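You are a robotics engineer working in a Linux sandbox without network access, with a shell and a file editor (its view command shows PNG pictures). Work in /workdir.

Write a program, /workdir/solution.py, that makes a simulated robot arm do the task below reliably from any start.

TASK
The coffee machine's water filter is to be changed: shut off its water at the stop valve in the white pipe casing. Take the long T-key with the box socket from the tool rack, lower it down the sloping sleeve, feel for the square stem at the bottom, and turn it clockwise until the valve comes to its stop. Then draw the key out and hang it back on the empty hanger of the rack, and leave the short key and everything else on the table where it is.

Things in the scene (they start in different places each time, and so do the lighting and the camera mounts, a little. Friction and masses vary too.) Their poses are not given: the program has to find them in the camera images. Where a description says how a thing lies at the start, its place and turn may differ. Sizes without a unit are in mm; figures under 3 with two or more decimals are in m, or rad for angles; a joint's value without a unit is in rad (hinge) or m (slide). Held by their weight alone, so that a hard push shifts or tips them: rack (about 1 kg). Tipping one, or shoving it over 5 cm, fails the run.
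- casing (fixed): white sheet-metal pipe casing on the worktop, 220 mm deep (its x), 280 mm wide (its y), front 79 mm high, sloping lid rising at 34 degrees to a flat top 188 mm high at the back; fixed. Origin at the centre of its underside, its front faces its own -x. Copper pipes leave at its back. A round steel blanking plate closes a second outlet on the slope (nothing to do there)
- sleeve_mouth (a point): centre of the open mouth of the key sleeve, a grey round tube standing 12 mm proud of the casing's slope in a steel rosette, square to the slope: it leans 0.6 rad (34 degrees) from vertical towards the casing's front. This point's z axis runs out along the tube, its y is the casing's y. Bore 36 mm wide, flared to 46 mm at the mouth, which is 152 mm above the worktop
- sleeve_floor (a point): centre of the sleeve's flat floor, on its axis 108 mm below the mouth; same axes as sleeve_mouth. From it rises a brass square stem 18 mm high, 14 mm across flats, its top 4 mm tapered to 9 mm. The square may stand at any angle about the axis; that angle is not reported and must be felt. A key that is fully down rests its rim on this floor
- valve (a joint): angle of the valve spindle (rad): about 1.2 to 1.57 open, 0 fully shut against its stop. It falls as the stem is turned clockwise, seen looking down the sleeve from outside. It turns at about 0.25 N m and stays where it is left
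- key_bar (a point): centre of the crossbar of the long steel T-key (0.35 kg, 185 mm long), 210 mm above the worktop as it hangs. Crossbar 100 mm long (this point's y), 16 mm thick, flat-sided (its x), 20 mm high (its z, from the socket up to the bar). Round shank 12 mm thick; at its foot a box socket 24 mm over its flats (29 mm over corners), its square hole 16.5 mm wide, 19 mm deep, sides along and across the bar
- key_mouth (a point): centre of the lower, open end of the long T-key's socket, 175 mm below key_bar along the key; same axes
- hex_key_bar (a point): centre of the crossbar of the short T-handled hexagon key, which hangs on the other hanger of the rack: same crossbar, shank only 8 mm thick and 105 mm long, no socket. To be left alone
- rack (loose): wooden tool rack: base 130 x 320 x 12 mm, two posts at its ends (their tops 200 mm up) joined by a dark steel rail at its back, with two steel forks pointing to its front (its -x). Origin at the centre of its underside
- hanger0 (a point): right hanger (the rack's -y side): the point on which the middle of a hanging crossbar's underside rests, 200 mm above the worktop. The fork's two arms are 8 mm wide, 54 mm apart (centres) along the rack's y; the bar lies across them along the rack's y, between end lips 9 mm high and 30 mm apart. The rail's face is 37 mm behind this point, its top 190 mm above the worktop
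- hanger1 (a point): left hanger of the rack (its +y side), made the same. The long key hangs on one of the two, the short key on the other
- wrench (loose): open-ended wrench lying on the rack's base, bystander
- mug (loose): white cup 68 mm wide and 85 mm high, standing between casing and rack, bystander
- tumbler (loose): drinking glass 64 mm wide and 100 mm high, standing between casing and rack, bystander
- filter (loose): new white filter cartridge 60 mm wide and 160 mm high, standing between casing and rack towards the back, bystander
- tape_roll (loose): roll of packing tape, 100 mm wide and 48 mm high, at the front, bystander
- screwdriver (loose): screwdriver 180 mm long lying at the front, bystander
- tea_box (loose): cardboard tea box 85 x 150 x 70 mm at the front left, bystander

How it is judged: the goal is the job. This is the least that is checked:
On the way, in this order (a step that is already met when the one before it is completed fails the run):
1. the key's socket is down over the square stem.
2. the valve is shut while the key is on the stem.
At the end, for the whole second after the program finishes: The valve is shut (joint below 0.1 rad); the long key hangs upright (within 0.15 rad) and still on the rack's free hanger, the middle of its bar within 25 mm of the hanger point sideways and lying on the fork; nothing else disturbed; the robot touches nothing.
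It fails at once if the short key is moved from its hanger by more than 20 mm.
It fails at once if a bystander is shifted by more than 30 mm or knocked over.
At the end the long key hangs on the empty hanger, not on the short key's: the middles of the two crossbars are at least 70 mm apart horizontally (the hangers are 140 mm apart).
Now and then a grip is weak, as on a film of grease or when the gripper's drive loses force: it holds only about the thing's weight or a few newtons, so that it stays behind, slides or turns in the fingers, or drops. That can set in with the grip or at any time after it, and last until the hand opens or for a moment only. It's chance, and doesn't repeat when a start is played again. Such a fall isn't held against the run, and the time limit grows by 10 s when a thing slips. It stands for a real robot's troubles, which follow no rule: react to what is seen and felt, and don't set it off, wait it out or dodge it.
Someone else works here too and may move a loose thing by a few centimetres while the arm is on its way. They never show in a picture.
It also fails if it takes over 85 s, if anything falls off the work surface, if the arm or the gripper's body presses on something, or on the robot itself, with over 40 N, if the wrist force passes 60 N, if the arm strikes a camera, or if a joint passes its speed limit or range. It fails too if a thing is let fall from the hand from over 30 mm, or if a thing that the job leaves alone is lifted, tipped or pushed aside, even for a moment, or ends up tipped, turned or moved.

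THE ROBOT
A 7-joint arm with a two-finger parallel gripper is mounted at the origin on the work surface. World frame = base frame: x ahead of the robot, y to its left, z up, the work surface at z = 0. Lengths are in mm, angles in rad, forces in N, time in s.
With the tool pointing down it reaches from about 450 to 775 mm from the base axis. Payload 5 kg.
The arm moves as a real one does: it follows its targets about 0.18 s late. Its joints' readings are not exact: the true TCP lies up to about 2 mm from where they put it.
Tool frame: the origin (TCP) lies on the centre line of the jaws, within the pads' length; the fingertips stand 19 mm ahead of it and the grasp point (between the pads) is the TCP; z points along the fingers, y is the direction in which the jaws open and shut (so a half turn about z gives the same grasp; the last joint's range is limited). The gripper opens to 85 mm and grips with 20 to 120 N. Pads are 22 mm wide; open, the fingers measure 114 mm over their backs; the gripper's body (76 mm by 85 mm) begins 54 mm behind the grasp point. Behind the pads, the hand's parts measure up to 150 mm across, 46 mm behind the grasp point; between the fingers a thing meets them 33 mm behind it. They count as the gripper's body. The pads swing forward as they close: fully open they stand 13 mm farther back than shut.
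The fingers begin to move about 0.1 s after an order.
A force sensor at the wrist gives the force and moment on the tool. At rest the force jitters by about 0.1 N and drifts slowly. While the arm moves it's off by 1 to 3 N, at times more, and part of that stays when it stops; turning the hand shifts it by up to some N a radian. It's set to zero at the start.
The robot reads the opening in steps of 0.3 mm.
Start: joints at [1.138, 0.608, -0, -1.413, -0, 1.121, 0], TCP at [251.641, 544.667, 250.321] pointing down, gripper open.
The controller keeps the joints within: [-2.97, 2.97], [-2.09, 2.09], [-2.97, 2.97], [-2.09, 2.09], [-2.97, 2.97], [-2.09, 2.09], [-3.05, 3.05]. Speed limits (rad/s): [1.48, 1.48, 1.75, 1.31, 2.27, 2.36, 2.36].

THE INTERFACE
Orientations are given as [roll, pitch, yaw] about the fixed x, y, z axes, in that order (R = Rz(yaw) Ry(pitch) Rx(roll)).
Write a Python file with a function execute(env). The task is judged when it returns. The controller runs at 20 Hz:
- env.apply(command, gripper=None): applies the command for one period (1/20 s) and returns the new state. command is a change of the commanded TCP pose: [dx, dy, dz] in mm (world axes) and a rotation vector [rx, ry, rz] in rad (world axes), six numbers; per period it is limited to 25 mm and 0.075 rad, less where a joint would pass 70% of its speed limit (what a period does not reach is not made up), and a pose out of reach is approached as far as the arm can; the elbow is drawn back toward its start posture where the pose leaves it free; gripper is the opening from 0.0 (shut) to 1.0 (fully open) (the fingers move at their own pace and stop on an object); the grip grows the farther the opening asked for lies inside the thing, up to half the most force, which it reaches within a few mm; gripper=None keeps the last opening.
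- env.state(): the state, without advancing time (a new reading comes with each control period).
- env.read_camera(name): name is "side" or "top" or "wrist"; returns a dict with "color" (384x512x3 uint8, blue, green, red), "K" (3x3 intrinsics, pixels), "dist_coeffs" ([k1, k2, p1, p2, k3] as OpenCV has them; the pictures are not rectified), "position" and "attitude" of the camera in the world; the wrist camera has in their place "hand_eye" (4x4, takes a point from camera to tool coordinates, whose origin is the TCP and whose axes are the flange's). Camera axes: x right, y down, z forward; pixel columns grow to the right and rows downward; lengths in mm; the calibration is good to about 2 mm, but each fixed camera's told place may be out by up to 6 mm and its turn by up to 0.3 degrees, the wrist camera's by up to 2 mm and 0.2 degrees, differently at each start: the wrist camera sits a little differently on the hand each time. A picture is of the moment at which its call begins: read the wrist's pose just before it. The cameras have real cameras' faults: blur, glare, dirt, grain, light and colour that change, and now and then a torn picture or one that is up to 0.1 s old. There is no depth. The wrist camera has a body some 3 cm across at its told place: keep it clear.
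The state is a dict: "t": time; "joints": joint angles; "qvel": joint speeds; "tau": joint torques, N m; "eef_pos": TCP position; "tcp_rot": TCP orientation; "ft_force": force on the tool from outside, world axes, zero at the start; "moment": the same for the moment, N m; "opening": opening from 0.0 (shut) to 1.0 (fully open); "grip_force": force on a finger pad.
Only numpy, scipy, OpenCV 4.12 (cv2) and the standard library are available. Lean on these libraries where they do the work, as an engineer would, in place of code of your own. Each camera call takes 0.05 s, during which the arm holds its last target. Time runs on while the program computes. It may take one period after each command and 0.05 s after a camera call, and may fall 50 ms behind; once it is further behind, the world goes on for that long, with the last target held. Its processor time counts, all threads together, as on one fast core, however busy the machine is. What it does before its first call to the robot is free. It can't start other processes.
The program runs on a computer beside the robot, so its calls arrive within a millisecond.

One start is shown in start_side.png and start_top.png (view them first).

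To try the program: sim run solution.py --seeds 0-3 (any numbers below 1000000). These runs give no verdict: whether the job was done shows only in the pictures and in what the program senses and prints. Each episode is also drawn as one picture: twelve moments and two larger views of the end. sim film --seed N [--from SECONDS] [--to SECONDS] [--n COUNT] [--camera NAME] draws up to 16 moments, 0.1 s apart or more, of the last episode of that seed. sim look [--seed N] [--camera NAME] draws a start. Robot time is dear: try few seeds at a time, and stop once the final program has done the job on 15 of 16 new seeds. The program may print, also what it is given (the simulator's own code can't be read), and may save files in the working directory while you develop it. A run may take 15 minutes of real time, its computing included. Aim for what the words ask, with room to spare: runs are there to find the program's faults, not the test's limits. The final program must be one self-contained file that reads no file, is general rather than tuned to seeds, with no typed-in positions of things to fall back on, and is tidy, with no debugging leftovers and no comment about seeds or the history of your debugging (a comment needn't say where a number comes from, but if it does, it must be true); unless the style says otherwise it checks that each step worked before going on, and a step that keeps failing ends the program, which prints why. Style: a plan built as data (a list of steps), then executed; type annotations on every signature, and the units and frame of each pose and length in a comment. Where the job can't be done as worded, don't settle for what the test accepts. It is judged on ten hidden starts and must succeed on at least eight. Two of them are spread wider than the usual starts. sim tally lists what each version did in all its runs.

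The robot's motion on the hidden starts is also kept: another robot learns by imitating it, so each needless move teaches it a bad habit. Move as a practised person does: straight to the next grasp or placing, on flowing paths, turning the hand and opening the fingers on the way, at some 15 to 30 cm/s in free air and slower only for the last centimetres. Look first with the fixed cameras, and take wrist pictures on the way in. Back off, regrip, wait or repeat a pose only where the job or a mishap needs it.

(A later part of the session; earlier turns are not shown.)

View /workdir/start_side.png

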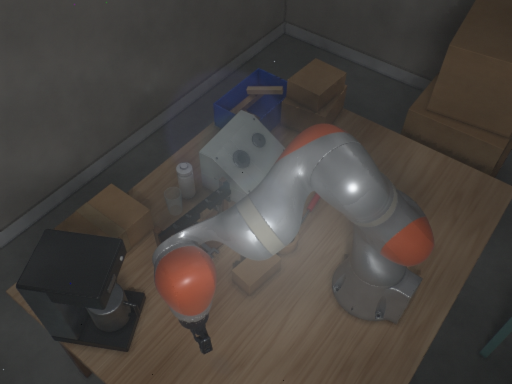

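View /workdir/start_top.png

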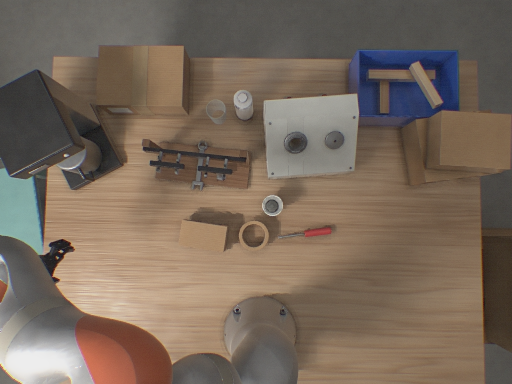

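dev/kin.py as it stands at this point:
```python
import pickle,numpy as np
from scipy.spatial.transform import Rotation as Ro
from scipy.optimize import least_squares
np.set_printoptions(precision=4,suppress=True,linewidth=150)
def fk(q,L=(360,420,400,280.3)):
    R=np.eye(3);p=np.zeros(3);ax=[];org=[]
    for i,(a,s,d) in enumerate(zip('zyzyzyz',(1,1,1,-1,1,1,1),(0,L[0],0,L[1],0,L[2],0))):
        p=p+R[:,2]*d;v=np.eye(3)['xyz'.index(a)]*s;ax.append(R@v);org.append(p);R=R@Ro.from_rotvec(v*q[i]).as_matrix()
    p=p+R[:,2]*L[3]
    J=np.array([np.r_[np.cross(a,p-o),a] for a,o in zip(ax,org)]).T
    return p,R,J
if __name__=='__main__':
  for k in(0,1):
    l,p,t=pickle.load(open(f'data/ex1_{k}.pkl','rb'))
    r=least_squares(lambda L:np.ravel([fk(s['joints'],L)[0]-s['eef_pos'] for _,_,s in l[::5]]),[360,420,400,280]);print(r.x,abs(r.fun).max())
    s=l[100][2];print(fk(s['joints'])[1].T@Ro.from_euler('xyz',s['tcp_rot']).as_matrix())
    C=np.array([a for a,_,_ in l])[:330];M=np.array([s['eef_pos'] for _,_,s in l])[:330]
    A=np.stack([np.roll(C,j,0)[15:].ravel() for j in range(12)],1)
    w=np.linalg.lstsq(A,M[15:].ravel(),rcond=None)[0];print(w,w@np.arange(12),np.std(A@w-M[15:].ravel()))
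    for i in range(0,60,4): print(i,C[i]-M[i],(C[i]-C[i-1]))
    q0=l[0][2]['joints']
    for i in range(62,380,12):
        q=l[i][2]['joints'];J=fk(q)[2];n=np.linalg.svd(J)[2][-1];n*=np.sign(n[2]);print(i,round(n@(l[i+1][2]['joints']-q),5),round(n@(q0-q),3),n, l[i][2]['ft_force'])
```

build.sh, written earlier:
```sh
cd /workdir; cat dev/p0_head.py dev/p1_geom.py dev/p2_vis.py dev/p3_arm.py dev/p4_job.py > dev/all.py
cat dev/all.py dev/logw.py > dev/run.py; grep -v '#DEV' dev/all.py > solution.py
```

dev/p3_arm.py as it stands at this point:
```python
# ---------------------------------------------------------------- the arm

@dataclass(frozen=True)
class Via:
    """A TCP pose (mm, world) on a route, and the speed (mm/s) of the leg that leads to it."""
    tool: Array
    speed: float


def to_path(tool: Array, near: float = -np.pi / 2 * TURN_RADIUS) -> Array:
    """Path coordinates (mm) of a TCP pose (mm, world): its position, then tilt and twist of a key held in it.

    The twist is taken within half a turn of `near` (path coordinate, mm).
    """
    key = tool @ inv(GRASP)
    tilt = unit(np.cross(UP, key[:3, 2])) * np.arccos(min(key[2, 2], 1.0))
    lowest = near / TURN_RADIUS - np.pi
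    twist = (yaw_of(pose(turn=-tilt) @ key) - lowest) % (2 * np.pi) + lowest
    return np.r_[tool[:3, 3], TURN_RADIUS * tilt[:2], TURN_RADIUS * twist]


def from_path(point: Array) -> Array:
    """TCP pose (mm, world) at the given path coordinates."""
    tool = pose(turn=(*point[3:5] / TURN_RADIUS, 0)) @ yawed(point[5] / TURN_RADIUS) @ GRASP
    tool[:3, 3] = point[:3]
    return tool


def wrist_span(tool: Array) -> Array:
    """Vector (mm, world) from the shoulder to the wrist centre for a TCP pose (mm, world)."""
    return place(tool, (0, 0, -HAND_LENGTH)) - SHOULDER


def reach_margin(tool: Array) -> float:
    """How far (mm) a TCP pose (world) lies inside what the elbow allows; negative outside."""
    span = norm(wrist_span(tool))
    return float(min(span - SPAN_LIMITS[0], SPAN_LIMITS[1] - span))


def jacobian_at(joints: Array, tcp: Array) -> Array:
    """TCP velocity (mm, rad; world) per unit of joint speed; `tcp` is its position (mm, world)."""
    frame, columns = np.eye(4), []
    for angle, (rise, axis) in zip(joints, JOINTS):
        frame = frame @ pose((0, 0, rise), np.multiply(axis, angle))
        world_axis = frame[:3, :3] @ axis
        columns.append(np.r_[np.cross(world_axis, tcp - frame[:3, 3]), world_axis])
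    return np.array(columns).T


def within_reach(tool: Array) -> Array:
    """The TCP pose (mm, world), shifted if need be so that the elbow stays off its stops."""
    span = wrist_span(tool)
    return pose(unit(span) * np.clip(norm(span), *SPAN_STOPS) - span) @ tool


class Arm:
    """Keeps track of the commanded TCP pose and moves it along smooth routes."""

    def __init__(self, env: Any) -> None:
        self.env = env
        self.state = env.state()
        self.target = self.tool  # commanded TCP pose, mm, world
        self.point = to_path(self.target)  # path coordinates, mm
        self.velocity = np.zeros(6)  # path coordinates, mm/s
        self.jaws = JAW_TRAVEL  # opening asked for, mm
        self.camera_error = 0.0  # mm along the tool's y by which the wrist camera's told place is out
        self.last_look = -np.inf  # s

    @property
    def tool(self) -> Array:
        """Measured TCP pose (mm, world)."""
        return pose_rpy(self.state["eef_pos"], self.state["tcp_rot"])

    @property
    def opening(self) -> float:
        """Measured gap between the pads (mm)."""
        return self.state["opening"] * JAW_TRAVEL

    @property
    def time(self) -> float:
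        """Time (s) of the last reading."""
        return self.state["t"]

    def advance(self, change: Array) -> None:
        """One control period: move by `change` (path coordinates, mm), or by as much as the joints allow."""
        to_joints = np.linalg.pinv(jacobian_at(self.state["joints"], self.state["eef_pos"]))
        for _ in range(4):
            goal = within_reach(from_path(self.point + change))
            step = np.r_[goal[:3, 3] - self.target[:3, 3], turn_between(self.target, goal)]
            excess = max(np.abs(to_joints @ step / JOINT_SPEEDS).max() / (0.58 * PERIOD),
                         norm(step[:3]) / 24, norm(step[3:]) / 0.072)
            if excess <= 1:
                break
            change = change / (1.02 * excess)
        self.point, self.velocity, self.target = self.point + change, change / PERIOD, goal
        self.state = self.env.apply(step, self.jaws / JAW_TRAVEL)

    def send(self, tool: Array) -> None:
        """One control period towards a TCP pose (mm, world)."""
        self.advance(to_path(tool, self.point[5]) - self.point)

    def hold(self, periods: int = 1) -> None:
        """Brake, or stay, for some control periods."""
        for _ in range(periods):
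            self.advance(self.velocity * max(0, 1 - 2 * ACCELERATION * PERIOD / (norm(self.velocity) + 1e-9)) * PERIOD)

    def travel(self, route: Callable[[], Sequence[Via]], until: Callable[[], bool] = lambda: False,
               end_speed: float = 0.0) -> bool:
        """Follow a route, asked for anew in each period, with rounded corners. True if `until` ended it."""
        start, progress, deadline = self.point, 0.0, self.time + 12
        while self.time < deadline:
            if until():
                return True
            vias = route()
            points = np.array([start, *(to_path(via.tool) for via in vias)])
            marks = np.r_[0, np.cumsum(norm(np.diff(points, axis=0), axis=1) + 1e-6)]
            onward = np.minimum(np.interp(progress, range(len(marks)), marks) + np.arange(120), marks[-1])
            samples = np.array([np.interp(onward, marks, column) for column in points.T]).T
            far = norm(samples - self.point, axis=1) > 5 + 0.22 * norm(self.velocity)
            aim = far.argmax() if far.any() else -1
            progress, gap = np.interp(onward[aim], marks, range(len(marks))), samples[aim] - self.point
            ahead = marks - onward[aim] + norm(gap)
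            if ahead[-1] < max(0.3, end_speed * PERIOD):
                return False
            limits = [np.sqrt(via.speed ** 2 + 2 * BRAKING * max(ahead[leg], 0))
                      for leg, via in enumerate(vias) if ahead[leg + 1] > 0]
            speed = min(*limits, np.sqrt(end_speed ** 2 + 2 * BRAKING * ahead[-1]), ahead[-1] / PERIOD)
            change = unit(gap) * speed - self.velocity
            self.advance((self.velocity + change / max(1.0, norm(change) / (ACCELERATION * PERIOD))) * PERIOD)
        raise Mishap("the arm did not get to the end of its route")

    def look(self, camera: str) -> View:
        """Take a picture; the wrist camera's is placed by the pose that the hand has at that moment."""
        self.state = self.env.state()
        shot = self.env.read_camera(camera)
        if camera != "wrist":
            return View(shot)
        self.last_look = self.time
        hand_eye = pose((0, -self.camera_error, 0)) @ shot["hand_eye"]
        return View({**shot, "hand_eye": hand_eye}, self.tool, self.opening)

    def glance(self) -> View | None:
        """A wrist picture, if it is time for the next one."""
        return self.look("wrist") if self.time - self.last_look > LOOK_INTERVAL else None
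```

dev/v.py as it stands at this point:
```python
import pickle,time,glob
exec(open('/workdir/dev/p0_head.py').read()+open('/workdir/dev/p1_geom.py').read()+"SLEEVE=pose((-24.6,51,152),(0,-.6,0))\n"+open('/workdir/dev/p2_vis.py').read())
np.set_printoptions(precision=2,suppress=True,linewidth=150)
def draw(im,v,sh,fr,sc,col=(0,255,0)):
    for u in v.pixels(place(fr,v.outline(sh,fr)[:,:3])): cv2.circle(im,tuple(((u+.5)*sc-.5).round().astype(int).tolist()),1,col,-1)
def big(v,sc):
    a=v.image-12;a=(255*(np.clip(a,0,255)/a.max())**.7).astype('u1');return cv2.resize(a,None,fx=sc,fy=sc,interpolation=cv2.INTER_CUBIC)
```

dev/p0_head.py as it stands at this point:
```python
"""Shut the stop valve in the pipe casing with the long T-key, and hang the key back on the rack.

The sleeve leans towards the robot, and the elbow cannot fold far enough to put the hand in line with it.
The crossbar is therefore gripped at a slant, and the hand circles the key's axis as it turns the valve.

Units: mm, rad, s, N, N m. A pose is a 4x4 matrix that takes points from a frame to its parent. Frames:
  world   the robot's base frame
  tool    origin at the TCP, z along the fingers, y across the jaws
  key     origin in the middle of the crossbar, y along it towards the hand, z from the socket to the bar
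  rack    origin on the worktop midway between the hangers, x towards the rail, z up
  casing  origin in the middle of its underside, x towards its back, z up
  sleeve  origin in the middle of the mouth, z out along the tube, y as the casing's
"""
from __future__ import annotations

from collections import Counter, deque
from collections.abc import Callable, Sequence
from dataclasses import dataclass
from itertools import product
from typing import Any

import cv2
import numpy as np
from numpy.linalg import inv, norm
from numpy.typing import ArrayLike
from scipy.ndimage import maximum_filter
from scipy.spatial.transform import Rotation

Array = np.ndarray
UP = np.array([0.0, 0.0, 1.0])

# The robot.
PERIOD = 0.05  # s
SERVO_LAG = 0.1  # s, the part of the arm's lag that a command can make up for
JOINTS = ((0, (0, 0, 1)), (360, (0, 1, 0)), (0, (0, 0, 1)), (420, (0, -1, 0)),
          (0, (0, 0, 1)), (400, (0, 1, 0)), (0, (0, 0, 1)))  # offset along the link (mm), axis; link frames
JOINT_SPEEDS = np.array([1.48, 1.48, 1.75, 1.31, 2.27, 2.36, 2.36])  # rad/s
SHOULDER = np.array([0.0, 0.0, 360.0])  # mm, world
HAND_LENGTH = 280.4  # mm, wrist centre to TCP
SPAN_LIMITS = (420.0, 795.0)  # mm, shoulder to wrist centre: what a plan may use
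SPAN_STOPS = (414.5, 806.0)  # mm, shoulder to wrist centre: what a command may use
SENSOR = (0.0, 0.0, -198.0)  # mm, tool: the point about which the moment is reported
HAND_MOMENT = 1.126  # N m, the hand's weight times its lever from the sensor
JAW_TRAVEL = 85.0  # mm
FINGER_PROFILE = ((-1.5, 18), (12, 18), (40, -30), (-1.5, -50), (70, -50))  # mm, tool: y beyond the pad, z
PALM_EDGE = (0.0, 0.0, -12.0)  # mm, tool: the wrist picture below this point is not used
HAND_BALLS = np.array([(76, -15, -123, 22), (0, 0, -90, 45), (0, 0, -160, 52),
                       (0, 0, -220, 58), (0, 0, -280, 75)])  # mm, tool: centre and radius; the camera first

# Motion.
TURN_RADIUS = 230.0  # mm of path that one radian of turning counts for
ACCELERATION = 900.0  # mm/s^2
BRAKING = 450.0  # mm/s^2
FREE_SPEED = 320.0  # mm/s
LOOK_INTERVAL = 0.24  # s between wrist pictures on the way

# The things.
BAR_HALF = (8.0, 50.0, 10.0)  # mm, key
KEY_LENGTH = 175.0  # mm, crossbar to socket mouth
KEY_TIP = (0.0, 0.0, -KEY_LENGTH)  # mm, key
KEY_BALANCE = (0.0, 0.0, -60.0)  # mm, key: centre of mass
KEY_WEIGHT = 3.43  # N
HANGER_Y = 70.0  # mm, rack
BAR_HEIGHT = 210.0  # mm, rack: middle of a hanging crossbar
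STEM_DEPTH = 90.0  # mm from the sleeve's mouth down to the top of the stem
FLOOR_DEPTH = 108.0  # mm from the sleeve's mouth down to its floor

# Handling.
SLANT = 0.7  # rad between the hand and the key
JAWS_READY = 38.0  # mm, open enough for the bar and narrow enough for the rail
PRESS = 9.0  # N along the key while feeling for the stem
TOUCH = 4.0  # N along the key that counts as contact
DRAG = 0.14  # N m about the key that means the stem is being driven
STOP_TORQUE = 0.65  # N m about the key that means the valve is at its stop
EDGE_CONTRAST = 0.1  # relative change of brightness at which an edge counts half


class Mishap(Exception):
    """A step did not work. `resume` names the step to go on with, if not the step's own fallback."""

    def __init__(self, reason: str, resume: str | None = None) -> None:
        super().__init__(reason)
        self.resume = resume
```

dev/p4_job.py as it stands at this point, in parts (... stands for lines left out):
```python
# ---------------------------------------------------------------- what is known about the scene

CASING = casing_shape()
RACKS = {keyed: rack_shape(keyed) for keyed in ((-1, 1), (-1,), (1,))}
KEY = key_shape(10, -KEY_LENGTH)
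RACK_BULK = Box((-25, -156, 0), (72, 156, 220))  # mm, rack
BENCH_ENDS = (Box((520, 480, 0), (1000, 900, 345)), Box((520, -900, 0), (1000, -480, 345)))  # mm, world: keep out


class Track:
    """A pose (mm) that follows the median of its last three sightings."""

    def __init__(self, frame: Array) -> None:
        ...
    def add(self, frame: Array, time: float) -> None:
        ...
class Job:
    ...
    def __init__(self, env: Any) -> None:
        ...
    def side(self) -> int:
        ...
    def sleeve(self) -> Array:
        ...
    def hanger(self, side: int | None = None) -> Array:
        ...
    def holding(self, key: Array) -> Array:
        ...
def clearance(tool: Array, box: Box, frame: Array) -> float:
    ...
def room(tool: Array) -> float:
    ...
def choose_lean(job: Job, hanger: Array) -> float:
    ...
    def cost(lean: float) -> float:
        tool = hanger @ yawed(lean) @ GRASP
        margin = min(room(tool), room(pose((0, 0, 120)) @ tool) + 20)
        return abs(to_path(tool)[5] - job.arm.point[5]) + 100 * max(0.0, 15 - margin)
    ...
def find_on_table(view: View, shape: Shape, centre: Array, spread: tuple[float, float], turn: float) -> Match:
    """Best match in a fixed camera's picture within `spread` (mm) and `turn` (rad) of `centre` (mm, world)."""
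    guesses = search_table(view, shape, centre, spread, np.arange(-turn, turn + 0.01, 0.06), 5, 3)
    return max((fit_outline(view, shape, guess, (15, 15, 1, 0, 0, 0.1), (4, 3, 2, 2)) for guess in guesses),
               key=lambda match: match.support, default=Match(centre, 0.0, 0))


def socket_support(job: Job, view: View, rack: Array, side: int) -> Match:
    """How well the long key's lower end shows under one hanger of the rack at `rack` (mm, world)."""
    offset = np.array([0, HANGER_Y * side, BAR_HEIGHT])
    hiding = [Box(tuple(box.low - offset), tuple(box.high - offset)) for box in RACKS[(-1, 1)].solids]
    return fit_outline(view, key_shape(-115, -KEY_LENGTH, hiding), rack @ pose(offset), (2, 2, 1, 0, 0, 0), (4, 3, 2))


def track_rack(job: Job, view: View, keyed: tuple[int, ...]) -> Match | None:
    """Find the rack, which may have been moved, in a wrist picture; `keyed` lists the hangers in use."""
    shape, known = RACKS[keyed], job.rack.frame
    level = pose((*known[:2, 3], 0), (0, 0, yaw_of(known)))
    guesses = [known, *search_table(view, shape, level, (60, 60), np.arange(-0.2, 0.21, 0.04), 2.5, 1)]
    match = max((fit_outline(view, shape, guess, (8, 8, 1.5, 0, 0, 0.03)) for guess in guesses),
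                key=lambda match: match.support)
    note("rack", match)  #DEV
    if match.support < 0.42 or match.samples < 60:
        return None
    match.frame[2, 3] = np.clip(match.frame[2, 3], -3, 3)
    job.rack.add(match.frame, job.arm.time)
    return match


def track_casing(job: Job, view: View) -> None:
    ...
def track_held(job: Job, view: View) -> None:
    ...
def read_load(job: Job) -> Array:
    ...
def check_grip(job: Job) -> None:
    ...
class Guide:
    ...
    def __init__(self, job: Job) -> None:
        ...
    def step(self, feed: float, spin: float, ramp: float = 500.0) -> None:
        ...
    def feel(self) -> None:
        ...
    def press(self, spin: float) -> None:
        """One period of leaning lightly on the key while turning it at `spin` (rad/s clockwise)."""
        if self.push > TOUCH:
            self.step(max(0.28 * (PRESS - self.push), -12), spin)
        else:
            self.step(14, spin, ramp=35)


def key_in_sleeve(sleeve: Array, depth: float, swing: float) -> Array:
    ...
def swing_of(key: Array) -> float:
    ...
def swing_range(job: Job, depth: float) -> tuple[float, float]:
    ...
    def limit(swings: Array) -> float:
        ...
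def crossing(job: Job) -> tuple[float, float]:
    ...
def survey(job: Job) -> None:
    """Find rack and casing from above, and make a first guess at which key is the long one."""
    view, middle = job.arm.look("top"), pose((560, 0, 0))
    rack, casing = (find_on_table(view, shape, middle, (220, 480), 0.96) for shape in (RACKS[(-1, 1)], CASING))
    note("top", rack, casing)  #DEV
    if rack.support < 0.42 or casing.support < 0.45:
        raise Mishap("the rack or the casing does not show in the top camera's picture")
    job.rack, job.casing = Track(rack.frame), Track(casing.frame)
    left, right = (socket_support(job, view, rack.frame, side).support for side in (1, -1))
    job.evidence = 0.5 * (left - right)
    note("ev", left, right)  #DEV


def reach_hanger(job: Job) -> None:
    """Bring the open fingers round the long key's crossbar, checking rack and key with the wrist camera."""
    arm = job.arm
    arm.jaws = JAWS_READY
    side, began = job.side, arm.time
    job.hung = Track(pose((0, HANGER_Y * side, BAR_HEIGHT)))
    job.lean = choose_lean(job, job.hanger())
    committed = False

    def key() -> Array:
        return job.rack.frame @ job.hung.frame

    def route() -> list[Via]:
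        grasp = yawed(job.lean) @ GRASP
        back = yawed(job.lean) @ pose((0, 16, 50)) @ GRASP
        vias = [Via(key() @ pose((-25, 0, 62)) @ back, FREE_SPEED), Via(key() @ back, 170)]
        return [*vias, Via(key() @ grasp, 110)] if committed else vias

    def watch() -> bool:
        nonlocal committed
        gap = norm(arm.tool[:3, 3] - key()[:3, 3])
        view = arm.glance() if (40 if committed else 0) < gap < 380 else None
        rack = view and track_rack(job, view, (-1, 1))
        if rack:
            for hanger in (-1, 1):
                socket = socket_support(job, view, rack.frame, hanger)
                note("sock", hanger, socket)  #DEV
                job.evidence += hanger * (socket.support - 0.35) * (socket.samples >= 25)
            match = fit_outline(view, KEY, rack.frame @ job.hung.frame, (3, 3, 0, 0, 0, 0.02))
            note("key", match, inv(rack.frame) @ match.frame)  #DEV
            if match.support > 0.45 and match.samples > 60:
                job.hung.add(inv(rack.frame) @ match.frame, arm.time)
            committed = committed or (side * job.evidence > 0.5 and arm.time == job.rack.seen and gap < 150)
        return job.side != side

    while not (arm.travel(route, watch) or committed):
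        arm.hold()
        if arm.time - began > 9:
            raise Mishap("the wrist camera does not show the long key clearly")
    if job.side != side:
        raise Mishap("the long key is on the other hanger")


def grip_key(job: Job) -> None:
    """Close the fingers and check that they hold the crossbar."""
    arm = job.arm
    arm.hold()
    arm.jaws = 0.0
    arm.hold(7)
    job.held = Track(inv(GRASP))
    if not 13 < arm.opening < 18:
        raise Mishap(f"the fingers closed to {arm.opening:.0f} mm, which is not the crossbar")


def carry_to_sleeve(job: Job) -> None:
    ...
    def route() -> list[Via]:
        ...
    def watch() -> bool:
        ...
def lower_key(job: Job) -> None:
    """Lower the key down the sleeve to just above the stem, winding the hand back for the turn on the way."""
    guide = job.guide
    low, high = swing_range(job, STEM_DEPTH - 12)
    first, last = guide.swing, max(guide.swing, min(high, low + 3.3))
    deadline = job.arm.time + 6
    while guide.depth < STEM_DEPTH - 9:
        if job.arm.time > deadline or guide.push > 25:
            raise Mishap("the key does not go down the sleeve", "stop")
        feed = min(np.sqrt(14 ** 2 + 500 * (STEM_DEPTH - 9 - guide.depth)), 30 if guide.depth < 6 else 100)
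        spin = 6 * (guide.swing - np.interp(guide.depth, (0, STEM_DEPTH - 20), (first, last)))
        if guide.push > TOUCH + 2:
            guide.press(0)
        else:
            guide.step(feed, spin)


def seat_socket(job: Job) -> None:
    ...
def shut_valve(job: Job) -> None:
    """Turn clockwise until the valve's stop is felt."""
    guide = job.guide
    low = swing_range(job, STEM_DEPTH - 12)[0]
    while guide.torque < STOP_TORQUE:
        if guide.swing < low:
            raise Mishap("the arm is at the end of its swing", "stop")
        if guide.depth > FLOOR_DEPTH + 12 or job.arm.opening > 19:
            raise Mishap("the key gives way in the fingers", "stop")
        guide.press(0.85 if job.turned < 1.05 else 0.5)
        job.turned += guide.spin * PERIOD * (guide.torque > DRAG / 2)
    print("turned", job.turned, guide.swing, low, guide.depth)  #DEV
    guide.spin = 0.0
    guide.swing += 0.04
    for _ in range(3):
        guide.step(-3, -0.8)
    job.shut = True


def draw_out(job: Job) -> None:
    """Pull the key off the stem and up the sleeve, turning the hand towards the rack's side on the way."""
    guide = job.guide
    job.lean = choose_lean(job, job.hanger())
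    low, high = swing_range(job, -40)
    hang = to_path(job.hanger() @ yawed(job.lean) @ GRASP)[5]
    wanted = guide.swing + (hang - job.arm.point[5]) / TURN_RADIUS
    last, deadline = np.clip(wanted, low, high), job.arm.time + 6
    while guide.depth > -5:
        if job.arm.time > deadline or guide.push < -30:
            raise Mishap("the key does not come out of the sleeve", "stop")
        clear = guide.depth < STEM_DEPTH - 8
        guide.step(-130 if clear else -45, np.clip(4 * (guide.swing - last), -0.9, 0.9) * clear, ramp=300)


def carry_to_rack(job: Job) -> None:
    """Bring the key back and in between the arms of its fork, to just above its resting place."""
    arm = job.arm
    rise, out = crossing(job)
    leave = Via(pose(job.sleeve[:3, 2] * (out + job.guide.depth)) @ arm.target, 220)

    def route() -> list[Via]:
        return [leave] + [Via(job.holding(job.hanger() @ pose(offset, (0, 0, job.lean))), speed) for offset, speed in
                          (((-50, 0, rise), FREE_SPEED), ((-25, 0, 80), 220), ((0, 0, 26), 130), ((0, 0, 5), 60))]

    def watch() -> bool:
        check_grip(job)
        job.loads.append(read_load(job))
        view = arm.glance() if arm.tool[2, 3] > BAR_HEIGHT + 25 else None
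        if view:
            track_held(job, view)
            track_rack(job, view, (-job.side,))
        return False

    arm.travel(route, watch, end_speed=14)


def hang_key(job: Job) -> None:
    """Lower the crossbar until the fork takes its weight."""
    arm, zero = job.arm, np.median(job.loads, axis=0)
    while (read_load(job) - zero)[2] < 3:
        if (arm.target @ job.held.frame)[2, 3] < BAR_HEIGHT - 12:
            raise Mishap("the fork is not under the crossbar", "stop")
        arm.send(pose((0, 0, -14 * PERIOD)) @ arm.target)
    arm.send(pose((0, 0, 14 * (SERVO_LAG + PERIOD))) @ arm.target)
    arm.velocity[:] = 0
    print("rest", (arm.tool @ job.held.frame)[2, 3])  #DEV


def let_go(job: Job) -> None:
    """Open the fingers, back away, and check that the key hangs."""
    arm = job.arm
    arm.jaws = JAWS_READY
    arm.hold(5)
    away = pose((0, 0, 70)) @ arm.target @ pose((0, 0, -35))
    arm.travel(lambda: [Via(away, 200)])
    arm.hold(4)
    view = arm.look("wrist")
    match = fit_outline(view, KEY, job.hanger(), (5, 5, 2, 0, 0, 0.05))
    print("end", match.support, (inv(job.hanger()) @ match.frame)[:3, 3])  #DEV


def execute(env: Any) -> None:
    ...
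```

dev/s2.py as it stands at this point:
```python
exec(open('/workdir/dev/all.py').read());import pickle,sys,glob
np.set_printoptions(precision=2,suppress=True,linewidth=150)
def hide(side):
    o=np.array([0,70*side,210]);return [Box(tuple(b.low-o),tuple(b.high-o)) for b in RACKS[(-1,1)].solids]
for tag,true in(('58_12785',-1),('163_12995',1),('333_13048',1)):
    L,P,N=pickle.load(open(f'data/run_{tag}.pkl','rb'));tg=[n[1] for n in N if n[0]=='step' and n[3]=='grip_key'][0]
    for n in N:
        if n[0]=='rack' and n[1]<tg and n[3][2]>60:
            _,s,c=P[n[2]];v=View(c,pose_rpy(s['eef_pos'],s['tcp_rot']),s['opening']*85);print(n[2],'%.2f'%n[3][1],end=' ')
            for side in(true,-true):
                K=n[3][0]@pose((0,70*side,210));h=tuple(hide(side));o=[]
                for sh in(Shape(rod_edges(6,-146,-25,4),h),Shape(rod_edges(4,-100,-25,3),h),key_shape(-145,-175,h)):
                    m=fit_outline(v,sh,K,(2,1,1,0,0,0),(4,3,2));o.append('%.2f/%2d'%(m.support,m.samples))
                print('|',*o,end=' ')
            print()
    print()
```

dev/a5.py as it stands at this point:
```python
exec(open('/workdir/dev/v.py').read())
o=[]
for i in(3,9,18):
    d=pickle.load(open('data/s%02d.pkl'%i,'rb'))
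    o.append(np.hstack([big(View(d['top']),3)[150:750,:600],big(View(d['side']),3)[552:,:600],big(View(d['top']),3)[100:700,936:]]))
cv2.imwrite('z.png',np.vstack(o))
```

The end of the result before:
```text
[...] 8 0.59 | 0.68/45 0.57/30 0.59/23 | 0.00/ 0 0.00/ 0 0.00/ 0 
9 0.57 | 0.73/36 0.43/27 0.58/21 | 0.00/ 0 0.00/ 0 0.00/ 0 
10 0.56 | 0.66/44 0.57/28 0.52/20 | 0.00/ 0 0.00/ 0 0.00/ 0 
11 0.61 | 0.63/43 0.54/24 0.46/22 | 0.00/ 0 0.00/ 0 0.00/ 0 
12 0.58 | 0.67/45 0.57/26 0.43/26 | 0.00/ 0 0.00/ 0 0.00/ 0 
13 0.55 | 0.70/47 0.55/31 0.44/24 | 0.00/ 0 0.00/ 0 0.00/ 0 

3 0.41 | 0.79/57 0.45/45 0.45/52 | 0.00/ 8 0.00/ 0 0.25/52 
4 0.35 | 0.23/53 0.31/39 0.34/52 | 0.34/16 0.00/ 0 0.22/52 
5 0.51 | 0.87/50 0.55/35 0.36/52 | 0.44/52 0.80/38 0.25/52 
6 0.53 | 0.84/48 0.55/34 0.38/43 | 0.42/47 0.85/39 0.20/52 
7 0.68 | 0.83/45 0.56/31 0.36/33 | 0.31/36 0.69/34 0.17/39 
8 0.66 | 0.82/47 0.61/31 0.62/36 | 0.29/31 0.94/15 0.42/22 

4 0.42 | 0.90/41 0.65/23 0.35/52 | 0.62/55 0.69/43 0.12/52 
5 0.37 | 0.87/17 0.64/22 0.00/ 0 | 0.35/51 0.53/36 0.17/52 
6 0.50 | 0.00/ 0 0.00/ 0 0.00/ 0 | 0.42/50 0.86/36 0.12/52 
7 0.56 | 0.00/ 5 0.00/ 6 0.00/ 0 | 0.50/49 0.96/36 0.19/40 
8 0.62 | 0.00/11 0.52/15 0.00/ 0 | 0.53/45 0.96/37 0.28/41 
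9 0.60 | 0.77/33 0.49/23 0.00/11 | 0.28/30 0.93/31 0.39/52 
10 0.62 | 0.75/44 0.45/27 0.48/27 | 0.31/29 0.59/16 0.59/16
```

```bash
cd /workdir; python3 - <<'E'
import re
s=open('dev/p3_arm.py').read()
a=s.index("def to_path");b=s.index("    def look(self")
s=s[:a]+'''def wrist_span(tool: Array) -> Array:
    """Vector (mm, world) from the shoulder to the wrist centre for a TCP pose (mm, world)."""
    return place(tool, (0, 0, -HAND_LENGTH)) - SHOULDER


def wrist_bend(tool: Array, elbow_side: Array = UP) -> float:
    """Angle (rad) of joint 6 for a TCP pose (mm, world), with the elbow towards `elbow_side` (world)."""
    span = wrist_span(tool)
    line = unit(span)
    along = (UPPER_ARM ** 2 - FOREARM ** 2 + span @ span) / (2 * norm(span))
    elbow = along * line + np.sqrt(max(UPPER_ARM ** 2 - along ** 2, 0)) * unit(elbow_side - elbow_side @ line * line)
    return float(np.arccos(unit(span - elbow) @ tool[:3, 2]))


def reach_margin(tool: Array) -> float:
    """About how far (mm) a TCP pose (mm, world) lies inside what elbow and wrist allow; negative outside."""
    span = norm(wrist_span(tool))
    return float(min(span - SPAN_LIMITS[0], SPAN_LIMITS[1] - span, 300 * (BEND_STOP - 0.05 - wrist_bend(tool))))


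def within_reach(tool: Array, elbow_side: Array) -> Array:
    """The TCP pose (mm, world), shifted level if need be so that elbow and wrist stay off their stops."""
    span = wrist_span(tool)
    outward, radius = unit(span * (1, 1, 0)), norm(span[:2])
    nearest, farthest = np.sqrt(np.maximum(np.square(SPAN_STOPS) - span[2] ** 2, 1)) - radius

    def overbend(shift: float) -> float:
        return wrist_bend(pose(outward * shift) @ tool, elbow_side) - BEND_STOP

    shift = float(np.clip(0, nearest, farthest))
    if overbend(shift) > 0 > overbend(nearest):
        shift = brentq(overbend, nearest, shift, xtol=0.01)
    return pose(outward * shift) @ tool


def link_frames(joints: Array) -> list[Array]:
    """Pose (mm, world) of each link at its joint."""
    steps = (pose((0, 0, rise), np.multiply(axis, angle)) for angle, (rise, axis) in zip(joints, JOINTS))
    return list(accumulate(steps, np.matmul))


class Arm:
    """Keeps track of the commanded TCP pose and moves it along smooth routes.

    Routes are straight in path coordinates (mm): the TCP's position (world), then the tilt and the twist of
    the load, which is the key while it is held and otherwise the hand itself, both times TURN_RADIUS.
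    """

    def __init__(self, env: Any) -> None:
        self.env = env
        self.state = env.state()
        self.target = self.tool  # commanded TCP pose, mm, world
        self.mount = UPRIGHT  # TCP pose in the load's frame, mm
        self.point = self.to_path(self.target)  # path coordinates, mm
        self.velocity = np.zeros(6)  # path coordinates, mm/s
        self.jaws = JAW_TRAVEL  # opening asked for, mm
        self.camera_error = 0.0  # mm along the tool's y by which the wrist camera's told place is out
        self.last_look = -np.inf  # s
        self.owed = 0.0  # s spent on pictures and not yet made up

    @property
    def tool(self) -> Array:
        """Measured TCP pose (mm, world)."""
        return pose_rpy(self.state["eef_pos"], self.state["tcp_rot"])

    @property
    def opening(self) -> float:
        """Measured gap between the pads (mm)."""
        return self.state["opening"] * JAW_TRAVEL

    @property
    def time(self) -> float:
        """Time (s) of the last reading."""
        return self.state["t"]

    def to_path(self, tool: Array, near: float = -np.pi / 2) -> Array:
        """Path coordinates (mm) of a TCP pose (mm, world), its twist within half a turn of `near` (rad)."""
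        load = tool @ inv(self.mount)
        tilt = unit(np.cross(UP, load[:3, 2])) * np.arccos(min(load[2, 2], 1.0))
        twist = (yaw_of(pose(turn=-tilt) @ load) - near + np.pi) % (2 * np.pi) + near - np.pi
        return np.r_[tool[:3, 3], TURN_RADIUS * tilt[:2], TURN_RADIUS * twist]

    def from_path(self, point: Array) -> Array:
        """TCP pose (mm, world) at the given path coordinates (mm)."""
        tool = pose(turn=(*point[3:5] / TURN_RADIUS, 0)) @ yawed(point[5] / TURN_RADIUS) @ self.mount
        tool[:3, 3] = point[:3]
        return tool

    def carry(self, mount: Array) -> None:
        """At rest: change the load; `mount` is the TCP pose (mm) in its frame."""
        self.mount, self.velocity = mount, np.zeros(6)
        self.point = self.to_path(self.target)

    def advance(self, change: Array, duration: float = PERIOD) -> None:
        """One period: move by `change` (path coordinates, mm; worth `duration` s) or as the joints allow."""
        links = link_frames(self.state["joints"])
        axes = np.array([link[:3, :3] @ axis for link, (_, axis) in zip(links, JOINTS)])
        levers = self.state["eef_pos"] - np.array([link[:3, 3] for link in links])
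        to_joints = np.linalg.pinv(np.c_[np.cross(axes, levers), axes].T)
        for _ in range(4):
            goal = within_reach(self.from_path(self.point + change), links[3][:3, 3] - SHOULDER)
            step = np.r_[goal[:3, 3] - self.target[:3, 3], turn_between(self.target, goal)]
            excess = max(np.abs(to_joints @ step / JOINT_SPEEDS).max() / (0.58 * PERIOD),
                         norm(step[:3]) / 24, norm(step[3:]) / 0.072)
            if excess <= 1:
                break
            change, duration = change / (1.02 * excess), max(duration / (1.02 * excess), PERIOD)
        self.point, self.velocity, self.target = self.point + change, change / duration, goal
        self.state = self.env.apply(step, self.jaws / JAW_TRAVEL)

    def send(self, tool: Array) -> None:
        """One period towards a TCP pose (mm, world)."""
        self.advance(self.to_path(tool, self.point[5] / TURN_RADIUS) - self.point)

    def hold(self, periods: int = 1) -> None:
        """Brake, or stay, for some periods."""
        for _ in range(periods):
            self.advance(unit(self.velocity) * max(0, norm(self.velocity) - 2 * ACCELERATION * PERIOD) * PERIOD)

    def travel(self, route: Callable[[], Sequence[Via]], watch: Callable[[], bool] = lambda: True,
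               end_speed: float = 0.0) -> None:
        """Follow a route with rounded corners, arriving at `end_speed` (mm/s).

        Both callbacks run in every period: the route may change on the way, and the arm waits at its end
        until `watch` returns True.
        """
        start, progress, deadline = self.point, 0.0, self.time + 9
        while self.time < deadline:
            ready, vias = watch(), route()
            points = np.array([start, *(self.to_path(via.tool) for via in vias)])
            marks = np.r_[0, np.cumsum(norm(np.diff(points, axis=0), axis=1) + 1e-6)]
            onward = np.minimum(np.interp(progress, range(len(marks)), marks) + np.arange(120), marks[-1])
            samples = np.array([np.interp(onward, marks, column) for column in points.T]).T
            far = norm(samples - self.point, axis=1) > 5 + 0.22 * norm(self.velocity)
            aim = far.argmax() if far.any() else -1
            progress, gap = np.interp(onward[aim], marks, range(len(marks))), samples[aim] - self.point
            ahead = marks - onward[aim] + norm(gap)
            if ready and ahead[-1] < max(0.3, end_speed * PERIOD):
                return
            limits = [np.sqrt(via.speed ** 2 + 2 * BRAKING * max(ahead[leg], 0))
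                      for leg, via in enumerate(vias) if ahead[leg + 1] >= 0]
            speed = min(*limits, np.sqrt((end_speed * ready) ** 2 + 2 * BRAKING * ahead[-1]), ahead[-1] / PERIOD)
            extra = min(self.owed, PERIOD / 2) if ahead[-1] > 25 else 0.0
            self.owed = max(self.owed - PERIOD / 2, 0.0)
            change = unit(gap) * speed - self.velocity
            change /= max(1.0, norm(change) / (ACCELERATION * PERIOD))
            self.advance((self.velocity + change) * (PERIOD + extra), PERIOD + extra)
        raise Mishap("the wrist camera did not confirm the place in time")

'''+s[b:]
s=s.replace("self.last_look = self.time\n","self.last_look, self.owed = self.time, PERIOD\n")
open('dev/p3_arm.py','w').write(s)
s=open('dev/p0_head.py').read()
s=s.replace("import product","import accumulate, product").replace("from scipy.spatial","from scipy.optimize import brentq\nfrom scipy.spatial")
s=s.replace("SERVO_LAG = 0.1 ","SERVO_LAG = 0.13 ").replace("JOINTS = (","UPPER_ARM, FOREARM = 420.0, 400.0  # mm\nJOINTS = (").replace("(420, (0, -1","(UPPER_ARM, (0, -1").replace("(400, (0, 1","(FOREARM, (0, 1")
s=s.replace("SENSOR = (","BEND_STOP = 2.0  # rad of joint 6 that a command may use\nSENSOR = (").replace("FREE_SPEED = 320.0  # mm/s","FREE_SPEED = 300.0  # mm/s\nFEEL_SPEED = 8.0  # mm/s at which a hard contact is sought").replace("LOOK_INTERVAL = 0.24","LOOK_INTERVAL = 0.28").replace("(414.5, 806.0)","(414.5, 800.0)").replace("(420.0, 795.0)","(420.0, 790.0)")
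open('dev/p0_head.py','w').write(s)
s=open('dev/p1_geom.py').read()
s=s.replace("mm, key\n","mm, key\nUPRIGHT = pose_rpy((0, 0, 0), (np.pi, 0, np.pi / 2))  # as GRASP, but with no slant\n")
open('dev/p1_geom.py','w').write(s)
s=open('dev/p4_job.py').read()
s=s.replace("abs(to_path(tool)[5]","abs(job.arm.to_path(tool)[5]").replace("hang = to_path(","hang = job.arm.to_path(")
a=s.index("def socket_support");b=s.index("def track_rack")
s=s[:a]+'''def long_key_signs(view: View, rack: Array, side: int) -> float:
    """How much the key on one hanger of the rack at `rack` (mm, world) looks like the long one; negative: short."""
    offset = np.array([0, HANGER_Y * side, BAR_HEIGHT])
    hiding = tuple(Box(tuple(box.low - offset), tuple(box.high - offset)) for box in RACKS[(-1, 1)].solids)
    thick, thin, socket = (fit_outline(view, Shape(edges, hiding), rack @ pose(offset), (2, 1, 1, 0, 0, 0), (4, 3, 2))
                           for edges in (THICK_SHANK, THIN_SHANK, SOCKET))
    note("sock", side, thick, thin, socket)  #DEV
    signs = 0.5 * (socket.support - 0.3) if socket.samples >= 20 else 0.0
    if view.tool is not None and min(thick.samples, thin.samples) >= 20:
        signs += thick.support - thin.support + 0.08
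    return signs


'''+s[b:]
s=s.replace("RACK_BULK =","THICK_SHANK, THIN_SHANK = rod_edges(6, -146, -25, 4), rod_edges(4, -100, -25, 3)\nSOCKET = key_shape(-145, -KEY_LENGTH).edges\nRACK_BULK =")
s=s.replace('''    left, right = (socket_support(job, view, rack.frame, side).support for side in (1, -1))
    job.evidence = 0.5 * (left - right)
    note("ev", left, right)  #DEV
''','''    job.evidence = sum(side * long_key_signs(view, rack.frame, side) for side in (-1, 1))
''')
s=s.replace('''            for hanger in (-1, 1):
                socket = socket_support(job, view, rack.frame, hanger)
                note("sock", hanger, socket)  #DEV
                job.evidence += hanger * (socket.support - 0.35) * (socket.samples >= 25)
''','''            job.evidence += sum(hanger * long_key_signs(view, rack.frame, hanger) for hanger in (-1, 1))
            note("ev", job.evidence)  #DEV
''')
a=s.index("        return job.side != side");b=s.index("def grip_key")
s=s[:a]+'''        if side * job.evidence < -0.1:
            raise Mishap("the long key is on the other hanger")
        return committed

    arm.travel(route, watch)


'''+s[b:]
s=s.replace("side, began = job.side, arm.time","side = job.side").replace("< gap < 380","< gap < 330")
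s=s.replace("    arm.hold()\n    arm.jaws = 0.0\n    arm.hold(7)\n","    arm.hold(2)\n    arm.jaws = 0.0\n    arm.hold(6)\n    arm.carry(GRASP)\n")
s=s.replace("        return False\n","        return True\n").replace("    arm.hold(5)\n    away","    arm.hold(5)\n    arm.carry(UPRIGHT)\n    away")
s=s.replace("max(0.28 * (PRESS - self.push), -12), spin)","0.14 * (PRESS - self.push), spin)").replace("self.step(14, spin, ramp=35)","self.step(FEEL_SPEED, spin, ramp=20)")
s=s.replace("np.sqrt(14 ** 2 + 500 * (STEM_DEPTH - 9 - guide.depth)), 30 if guide.depth < 6 else 100)","np.sqrt(FEEL_SPEED ** 2 + 500 * max(STEM_DEPTH - 8 - guide.depth, 0)), 30 if guide.depth < 6 else 110)").replace("while guide.depth < STEM_DEPTH - 9:","while guide.depth < STEM_DEPTH - 7:")
s=s.replace('''    for _ in range(3):
        guide.step(-3, -0.8)''','''    for _ in range(4):
        guide.step(-3, -0.9)''')
s=s.replace("((0, 0, 5), 60)","((0, 0, 4), 60)").replace("end_speed=14","end_speed=FEEL_SPEED").replace("-14 * PERIOD","-FEEL_SPEED * PERIOD").replace("14 * (SERVO_LAG + PERIOD)","FEEL_SPEED * (SERVO_LAG + 2 * PERIOD)")
open('dev/p4_job.py','w').write(s)
E
sh dev/build.sh; cat > dev/fake.py <<'E'
exec(open('/workdir/dev/all.py').read());import pickle,sys
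sys.path.insert(0,'/workdir/dev');from kin import fk
def note(*a):pass
np.set_printoptions(precision=2,suppress=True,linewidth=170)
LIM=np.array([2.97,2.09,2.97,2.09,2.97,2.09,3.05]);FL=np.diag([-1,-1,1.])
class Env:
    def __init__(s): s.q=np.array([1.138,.6078,0,-1.4132,0,1.1206,0]);s.t=0;s.T=s.fk()[0];s.log=[];s.g=1;s.ph=''
    def fk(s):
        p,R,J=fk(s.q,(360,420,400,280.4));T=np.eye(4);T[:3,:3]=R@FL;T[:3,3]=p;return T,J
    def state(s):
        T=s.fk()[0];return dict(t=s.t,joints=s.q.copy(),eef_pos=T[:3,3],tcp_rot=Rotation.from_matrix(T[:3,:3]).as_euler('xyz'),ft_force=np.zeros(3),moment=np.zeros(3),opening=max(s.g,15/85),grip_force=60)
    def apply(s,c,g):
        p=s.T[:3,3]+c[:3];s.T=pose(turn=c[3:])@s.T;s.T[:3,3]=p;s.g=g;q0=s.q.copy()
        for i in range(2):
            T,J=s.fk();s.q=s.q+np.linalg.pinv(J)@np.r_[p-T[:3,3],turn_between(T,s.T)]
        s.t+=.05;s.log.append((s.ph,s.T.copy(),s.q.copy(),abs((s.q-q0)/.05/JOINT_SPEEDS).max(),norm(job.arm.from_path(job.arm.point)[:3,3]-p)));return s.state()
Arm.glance=lambda s:None
Guide.feel=lambda s:None
_tr=Arm.travel
def boxd(P,b,F): P=place(inv(F),P);return norm(P-np.clip(P,b.low,b.high),axis=-1).min()
res=pickle.load(open('/workdir/data/res.pkl','rb'));rng=np.random.default_rng(int(sys.argv[1]))
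for i in range(24):
  for side in(1,-1):
    R,C=[pose((*x[:2,3],0),(0,0,yaw_of(x))) for x in res[i]]
    if int(sys.argv[1]): R,C=[x@pose((*rng.uniform(-40,40,2),0),(0,0,rng.uniform(-.2,.2))) for x in(R,C)]
    e=Env();job=Job(e);job.rack=Track(R);job.casing=Track(C);job.evidence=side;a=job.arm
    try:
        e.ph='reach';job.lean=l0=choose_lean(job,job.hanger());K=job.hanger();back=yawed(l0)@pose((0,16,50))@GRASP
        a.travel(lambda:[Via(K@pose((-25,0,62))@back,300),Via(K@back,170),Via(K@yawed(l0)@GRASP,110)]);grip_key(job)
        e.ph='carry';carry_to_sleeve(job);e.ph='in';lower_key(job);g=job.guide;lo,hi=swing_range(job,78);s0=g.swing
        while g.depth<108:g.step(30,0)
        end=max(lo,s0-rng.uniform(1.4,3.1))
        while g.swing>end:g.step(0,.85)
        draw_out(job);e.ph='back';carry_to_rack(job)
    except Mishap as m: print(m)
    ph=np.array([x[0] for x in e.log]);T=np.array([x[1] for x in e.log]);q=np.array([x[2] for x in e.log])
    kp=lambda T:place(T@inv(GRASP),[(0,0,z) for z in(-163,-150,-100,-50)])
    hx=Box((-15,-side*70-50,190),(15,-side*70+50,220));rail=Box((37,-155,0),(71,155,200))
    c=[min(boxd(kp(t),b,R) for t in T[(ph=='carry')|(ph=='back')])-12 for b in(hx,rail)]
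    def cas(t):
        p=place(inv(C),kp(t)[0]);ins=abs(p[0])<125 and abs(p[1])<157 and norm((place(inv(C@SLEEVE),kp(t)[0]))[:2])>25
        return p[2]-15-min(188,79+(p[0]+110)*.684) if ins else 99
    hb=min(clearance(t,b,np.eye(4)) for t in T for b in BENCH_ENDS)
    hr=min(clearance(t,RACK_BULK,R) for t in T)
    m=(LIM-abs(q)).min(0)
    print('%2d %2d lean %d %d sw %.2f %.2f'%(i,side,l0>0,job.lean>0,s0,lo),'q4,6,7',m[[3,5,6]],'q6min %.2f'%q[:,5].min(),'v %.2f'%max(x[3] for x in e.log),'shift',[round(max(x[4] for x in e.log if x[0]==p)) for p in('reach','carry','in','back')],'hex %d rail %d cas %d ends %d hr %d'%(*c,min(cas(t) for t in T[(ph=='carry')|(ph=='back')]),hb,hr),'t',[round(float((ph==p).sum()*.05),1) for p in('reach','carry','back')])
E
python3 dev/fake.py 0
```

```text
 0  1 lean 1 1 sw 1.40 -1.44 q4,6,7 [0.03 0.43 1.6 ] q6min 0.79 v 0.53 shift [0, 0, 0, 0] hex 24 rail 25 cas 85 ends 102 hr 11 t [4.0, 3.8, 2.9]
 0 -1 lean 0 1 sw 1.40 -1.44 q4,6,7 [0.04 0.49 1.9 ] q6min 0.75 v 0.57 shift [0, 0, 0, 0] hex 77 rail 25 cas 81 ends 97 hr 11 t [3.1, 2.4, 2.5]
 1  1 lean 0 0 sw 1.60 -1.16 q4,6,7 [0.07 0.49 1.93] q6min 1.05 v 0.56 shift [0, 0, 0, 0] hex 78 rail 25 cas 73 ends 124 hr 13 t [4.0, 3.0, 3.0]
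 1 -1 lean 0 0 sw 1.60 -1.16 q4,6,7 [0.02 0.66 1.79] q6min 1.06 v 0.55 shift [0, 0, 0, 0] hex 65 rail 25 cas 76 ends 124 hr 13 t [4.4, 3.2, 3.3]
 2  1 lean 1 1 sw 1.50 -1.80 q4,6,7 [0.01 0.36 1.02] q6min 0.33 v 0.56 shift [0, 0, 0, 16] hex 21 rail 25 cas 99 ends 90 hr 13 t [4.2, 4.8, 3.5]
 2 -1 lean 0 0 sw 1.50 -1.80 q4,6,7 [0.05 0.09 2.44] q6min 0.54 v 0.57 shift [0, 0, 0, 12] hex 77 rail 25 cas 99 ends 90 hr 13 t [2.9, 3.1, 3.9]
 3  1 lean 0 1 sw 1.60 -1.12 q4,6,7 [0.11 0.05 1.48] q6min 0.50 v 1.55 shift [0, 0, 0, 24] hex 77 rail 25 cas 79 ends -27 hr 14 t [4.0, 3.6, 4.0]
 3 -1 lean 0 0 sw 1.60 -1.12 q4,6,7 [0.05 0.32 1.16] q6min 0.32 v 0.61 shift [0, 0, 0, 0] hex 20 rail 25 cas 63 ends -27 hr 13 t [4.5, 4.0, 4.9]
 4  1 lean 0 1 sw 1.56 -1.80 q4,6,7 [0.03 0.38 1.72] q6min 0.57 v 0.57 shift [0, 0, 0, 0] hex 35 rail 25 cas 99 ends 18 hr 13 t [2.8, 3.3, 3.3]
 4 -1 lean 0 1 sw 1.56 -1.80 q4,6,7 [0.04 0.58 1.9 ] q6min 0.58 v 0.51 shift [0, 0, 0, 0] hex 76 rail 25 cas 99 ends 82 hr 13 t [3.2, 2.9, 2.9]
 5  1 lean 0 1 sw 1.60 -1.52 q4,6,7 [0.02 0.52 1.89] q6min 0.73 v 0.48 shift [0, 0, 0, 0] hex 77 rail 25 cas 83 ends 69 hr 13 t [3.8, 2.8, 3.0]
 5 -1 lean 0 0 sw 1.60 -1.52 q4,6,7 [0.14 0.62 1.91] q6min 1.05 v 0.37 shift [0, 0, 0, 0] hex 54 rail 25 cas 84 ends 69 hr 13 t [4.1, 3.1, 3.2]
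 6  1 lean 1 1 sw 1.52 -1.80 q4,6,7 [0.04 0.28 1.4 ] q6min 0.74 v 0.58 shift [0, 0, 0, 0] hex 33 rail 25 cas 99 ends 85 hr 13 t [4.0, 4.5, 3.5]
 6 -1 lean 0 1 sw 1.52 -1.80 q4,6,7 [0.04 0.34 1.73] q6min 0.69 v 0.57 shift [0, 0, 0, 0] hex 77 rail 25 cas 99 ends 63 hr 13 t [3.1, 3.1, 3.2]
 7  1 lean 0 1 sw 1.60 -1.40 q4,6,7 [0.01 0.43 1.8 ] q6min 0.44 v 0.56 shift [0, 0, 0, 0] hex 77 rail 25 cas 71 ends -12 hr 13 t [4.0, 3.2, 3.4]
 7 -1 lean 0 0 sw 1.60 -1.40 q4,6,7 [0.23 0.45 1.6 ] q6min 0.90 v 0.46 shift [0, 0, 0, 0] hex 38 rail 25 cas 72 ends -11 hr 13 t [4.5, 3.6, 3.9]
 8  1 lean 1 1 sw 1.40 -1.80 q4,6,7 [0.02 0.4  1.45] q6min 0.61 v 0.49 shift [0, 0, 0, 0] hex 18 rail 25 cas 99 ends 110 hr 13 t [3.9, 4.3, 3.5]
 8 -1 lean 0 1 sw 1.40 -1.80 q4,6,7 [0.03 0.35 1.75] q6min 0.59 v 0.48 shift [0, 0, 0, 0] hex 77 rail 25 cas 99 ends 97 hr 13 t [3.0, 3.1, 3.1]
 9  1 lean 0 1 sw 1.60 -1.76 q4,6,7 [0.26 0.12 1.5 ] q6min 0.79 v 0.59 shift [0, 0, 0, 0] hex 77 rail 25 cas 99 ends -1 hr 14 t [4.1, 3.6, 3.8]
 9 -1 lean 0 0 sw 1.60 -1.76 q4,6,7 [0.21 0.45 1.23] q6min 0.67 v 0.43 shift [0, 0, 0, 0] hex 23 rail 25 cas 99 ends -1 hr 13 t [4.5, 4.0, 4.5]
10  1 lean 1 1 sw 1.56 -1.80 q4,6,7 [0.05 0.3  1.73] q6min 0.56 v 0.52 shift [0, 0, 0, 0] hex 34 rail 25 cas 84 ends 79 hr 13 t [3.7, 4.2, 3.4]
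10 -1 lean 0 1 sw 1.56 -1.80 q4,6,7 [0.04 0.58 1.94] q6min 0.50 v 0.53 shift [0, 0, 0, 0] hex 77 rail 25 cas 78 ends 47 hr 13 t [3.1, 2.9, 3.0]
11  1 lean 0 1 sw 1.60 -1.40 q4,6,7 [0.08 0.09 1.39] q6min 0.64 v 0.56 shift [0, 0, 0, 0] hex 28 rail 25 cas 99 ends 84 hr 13 t [2.4, 3.9, 3.8]
11 -1 lean 0 1 sw 1.60 -1.40 q4,6,7 [0.11 0.29 1.68] q6min 0.85 v 0.44 shift [0, 0, 0, 0] hex 76 rail 25 cas 99 ends 75 hr 13 t [2.6, 3.4, 3.3]
12  1 lean 0 1 sw 1.60 -1.36 q4,6,7 [0.04 0.32 1.75] q6min 0.53 v 0.55 shift [0, 0, 0, 0] hex 77 rail 25 cas 99 ends 0 hr 13 t [3.7, 3.2, 3.2]
12 -1 lean 0 1 sw 1.60 -1.36 q4,6,7 [0.08 0.09 1.5 ] q6min 0.61 v 0.58 shift [0, 0, 0, 0] hex 18 rail 25 cas 99 ends 0 hr 13 t [4.2, 3.6, 3.8]
13  1 lean 0 1 sw 1.60 -1.36 q4,6,7 [0.01 0.47 1.87] q6min 0.64 v 0.56 shift [0, 0, 0, 0] hex 78 rail 25 cas 72 ends 62 hr 13 t [3.9, 2.9, 3.2]
13 -1 lean 0 1 sw 1.60 -1.36 q4,6,7 [0.01 0.53 1.82] q6min 0.62 v 0.54 shift [0, 0, 0, 0] hex 63 rail 25 cas 75 ends 37 hr 13 t [4.2, 3.2, 3.5]
14  1 lean 0 1 sw 1.60 -1.64 q4,6,7 [0.03 0.22 1.57] q6min 0.65 v 0.58 shift [0, 0, 0, 0] hex 77 rail 25 cas 99 ends 22 hr 14 t [4.0, 3.5, 3.5]
14 -1 lean 0 0 sw 1.60 -1.64 q4,6,7 [0.15 0.44 1.29] q6min 0.63 v 0.44 shift [0, 0, 0, 0] hex 21 rail 25 cas 99 ends 22 hr 13 t [4.5, 3.9, 4.5]
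15  1 lean 1 1 sw 1.40 -1.80 q4,6,7 [0.03 0.35 1.31] q6min 0.55 v 0.53 shift [0, 0, 0, 0] hex 13 rail 25 cas 99 ends 99 hr 13 t [4.2, 4.5, 3.4]
15 -1 lean 0 1 sw 1.40 -1.80 q4,6,7 [0.03 0.3  1.62] q6min 0.52 v 0.57 shift [0, 0, 0, 0] hex 77 rail 25 cas 99 ends 96 hr 13 t [3.2, 2.9, 3.1]
16  1 lean 0 1 sw 1.60 -1.44 q4,6,7 [0.11 0.09 1.46] q6min 0.62 v 0.59 shift [0, 0, 0, 5] hex 77 rail 25 cas 99 ends 11 hr 14 t [4.2, 3.6, 3.8]
16 -1 lean 0 0 sw 1.60 -1.44 q4,6,7 [0.08 0.41 1.14] q6min 0.50 v 0.50 shift [0, 0, 0, 0] hex 22 rail 25 cas 99 ends 11 hr 13 t [4.6, 4.0, 4.8]
17  1 lean 0 1 sw 1.50 -1.80 q4,6,7 [0.03 0.09 1.36] q6min 0.41 v 0.56 shift [0, 1, 0, 0] hex 17 rail 25 cas 99 ends 30 hr 13 t [2.9, 3.5, 3.5]
17 -1 lean 0 1 sw 1.50 -1.80 q4,6,7 [0.04 0.32 1.62] q6min 0.42 v 0.57 shift [0, 0, 0, 0] hex 76 rail 25 cas 99 ends 105 hr 13 t [3.2, 2.9, 3.2]
18  1 lean 0 1 sw 1.60 -1.72 q4,6,7 [0.06 0.46 1.84] q6min 0.41 v 0.49 shift [0, 0, 0, 0] hex 77 rail 25 cas 79 ends -47 hr 13 t [4.0, 3.2, 3.4]
18 -1 lean 0 0 sw 1.60 -1.72 q4,6,7 [0.17 0.37 1.64] q6min 0.20 v 0.62 shift [0, 0, 0, 0] hex 29 rail 25 cas 80 ends -47 hr 13 t [4.4, 3.6, 4.2]
19  1 lean 0 1 sw 1.60 -1.40 q4,6,7 [0.01 0.45 1.87] q6min 0.18 v 0.61 shift [0, 0, 0, 0] hex 76 rail 25 cas 60 ends -21 hr 13 t [3.9, 3.1, 3.2]
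19 -1 lean 0 0 sw 1.60 -1.40 q4,6,7 [0.29 0.42 1.7 ] q6min 0.92 v 0.47 shift [0, 0, 0, 0] hex 40 rail 25 cas 67 ends -21 hr 13 t [4.2, 3.5, 3.8]
20  1 lean 0 1 sw 1.60 -1.40 q4,6,7 [0.04 0.29 1.71] q6min 0.69 v 0.51 shift [0, 0, 0, 0] hex 77 rail 25 cas 99 ends 33 hr 14 t [3.9, 3.4, 3.4]
20 -1 lean 0 0 sw 1.60 -1.40 q4,6,7 [0.06 0.48 1.42] q6min 0.60 v 0.45 shift [0, 0, 0, 0] hex 20 rail 25 cas 99 ends 33 hr 13 t [4.4, 3.8, 4.2]
21  1 lean 1 1 sw 1.56 -1.80 q4,6,7 [0.05 0.32 0.82] q6min 0.26 v 0.58 shift [0, 0, 0, 0] hex 23 rail 25 cas 99 ends 105 hr 13 t [4.2, 5.0, 3.8]
21 -1 lean 0 0 sw 1.56 -1.80 q4,6,7 [0.04 0.09 2.46] q6min 0.61 v 0.58 shift [0, 15, 0, 57] hex 77 rail 25 cas 99 ends 49 hr 13 t [2.8, 3.3, 3.5]
22  1 lean 0 1 sw 1.60 -1.56 q4,6,7 [0.09 0.15 1.54] q6min 0.67 v 0.58 shift [0, 0, 0, 0] hex 77 rail 25 cas 99 ends -3 hr 14 t [4.0, 3.6, 3.8]
22 -1 lean 0 0 sw 1.60 -1.56 q4,6,7 [0.1  0.37 1.23] q6min 0.31 v 0.59 shift [0, 0, 0, 0] hex 22 rail 25 cas 99 ends -3 hr 13 t [4.5, 4.0, 4.8]
23  1 lean 1 1 sw 1.50 -1.80 q4,6,7 [0.05 0.34 1.26] q6min 0.57 v 0.52 shift [0, 0, 0, 0] hex 17 rail 24 cas 99 ends 105 hr 13 t [3.9, 4.7, 3.9]
23 -1 lean 0 1 sw 1.50 -1.80 q4,6,7 [0.03 0.24 1.54] q6min 0.58 v 0.56 shift [0, 0, 0, 0] hex 76 rail 25 cas 99 ends 32 hr 13 t [2.8, 3.2, 3.2]
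```

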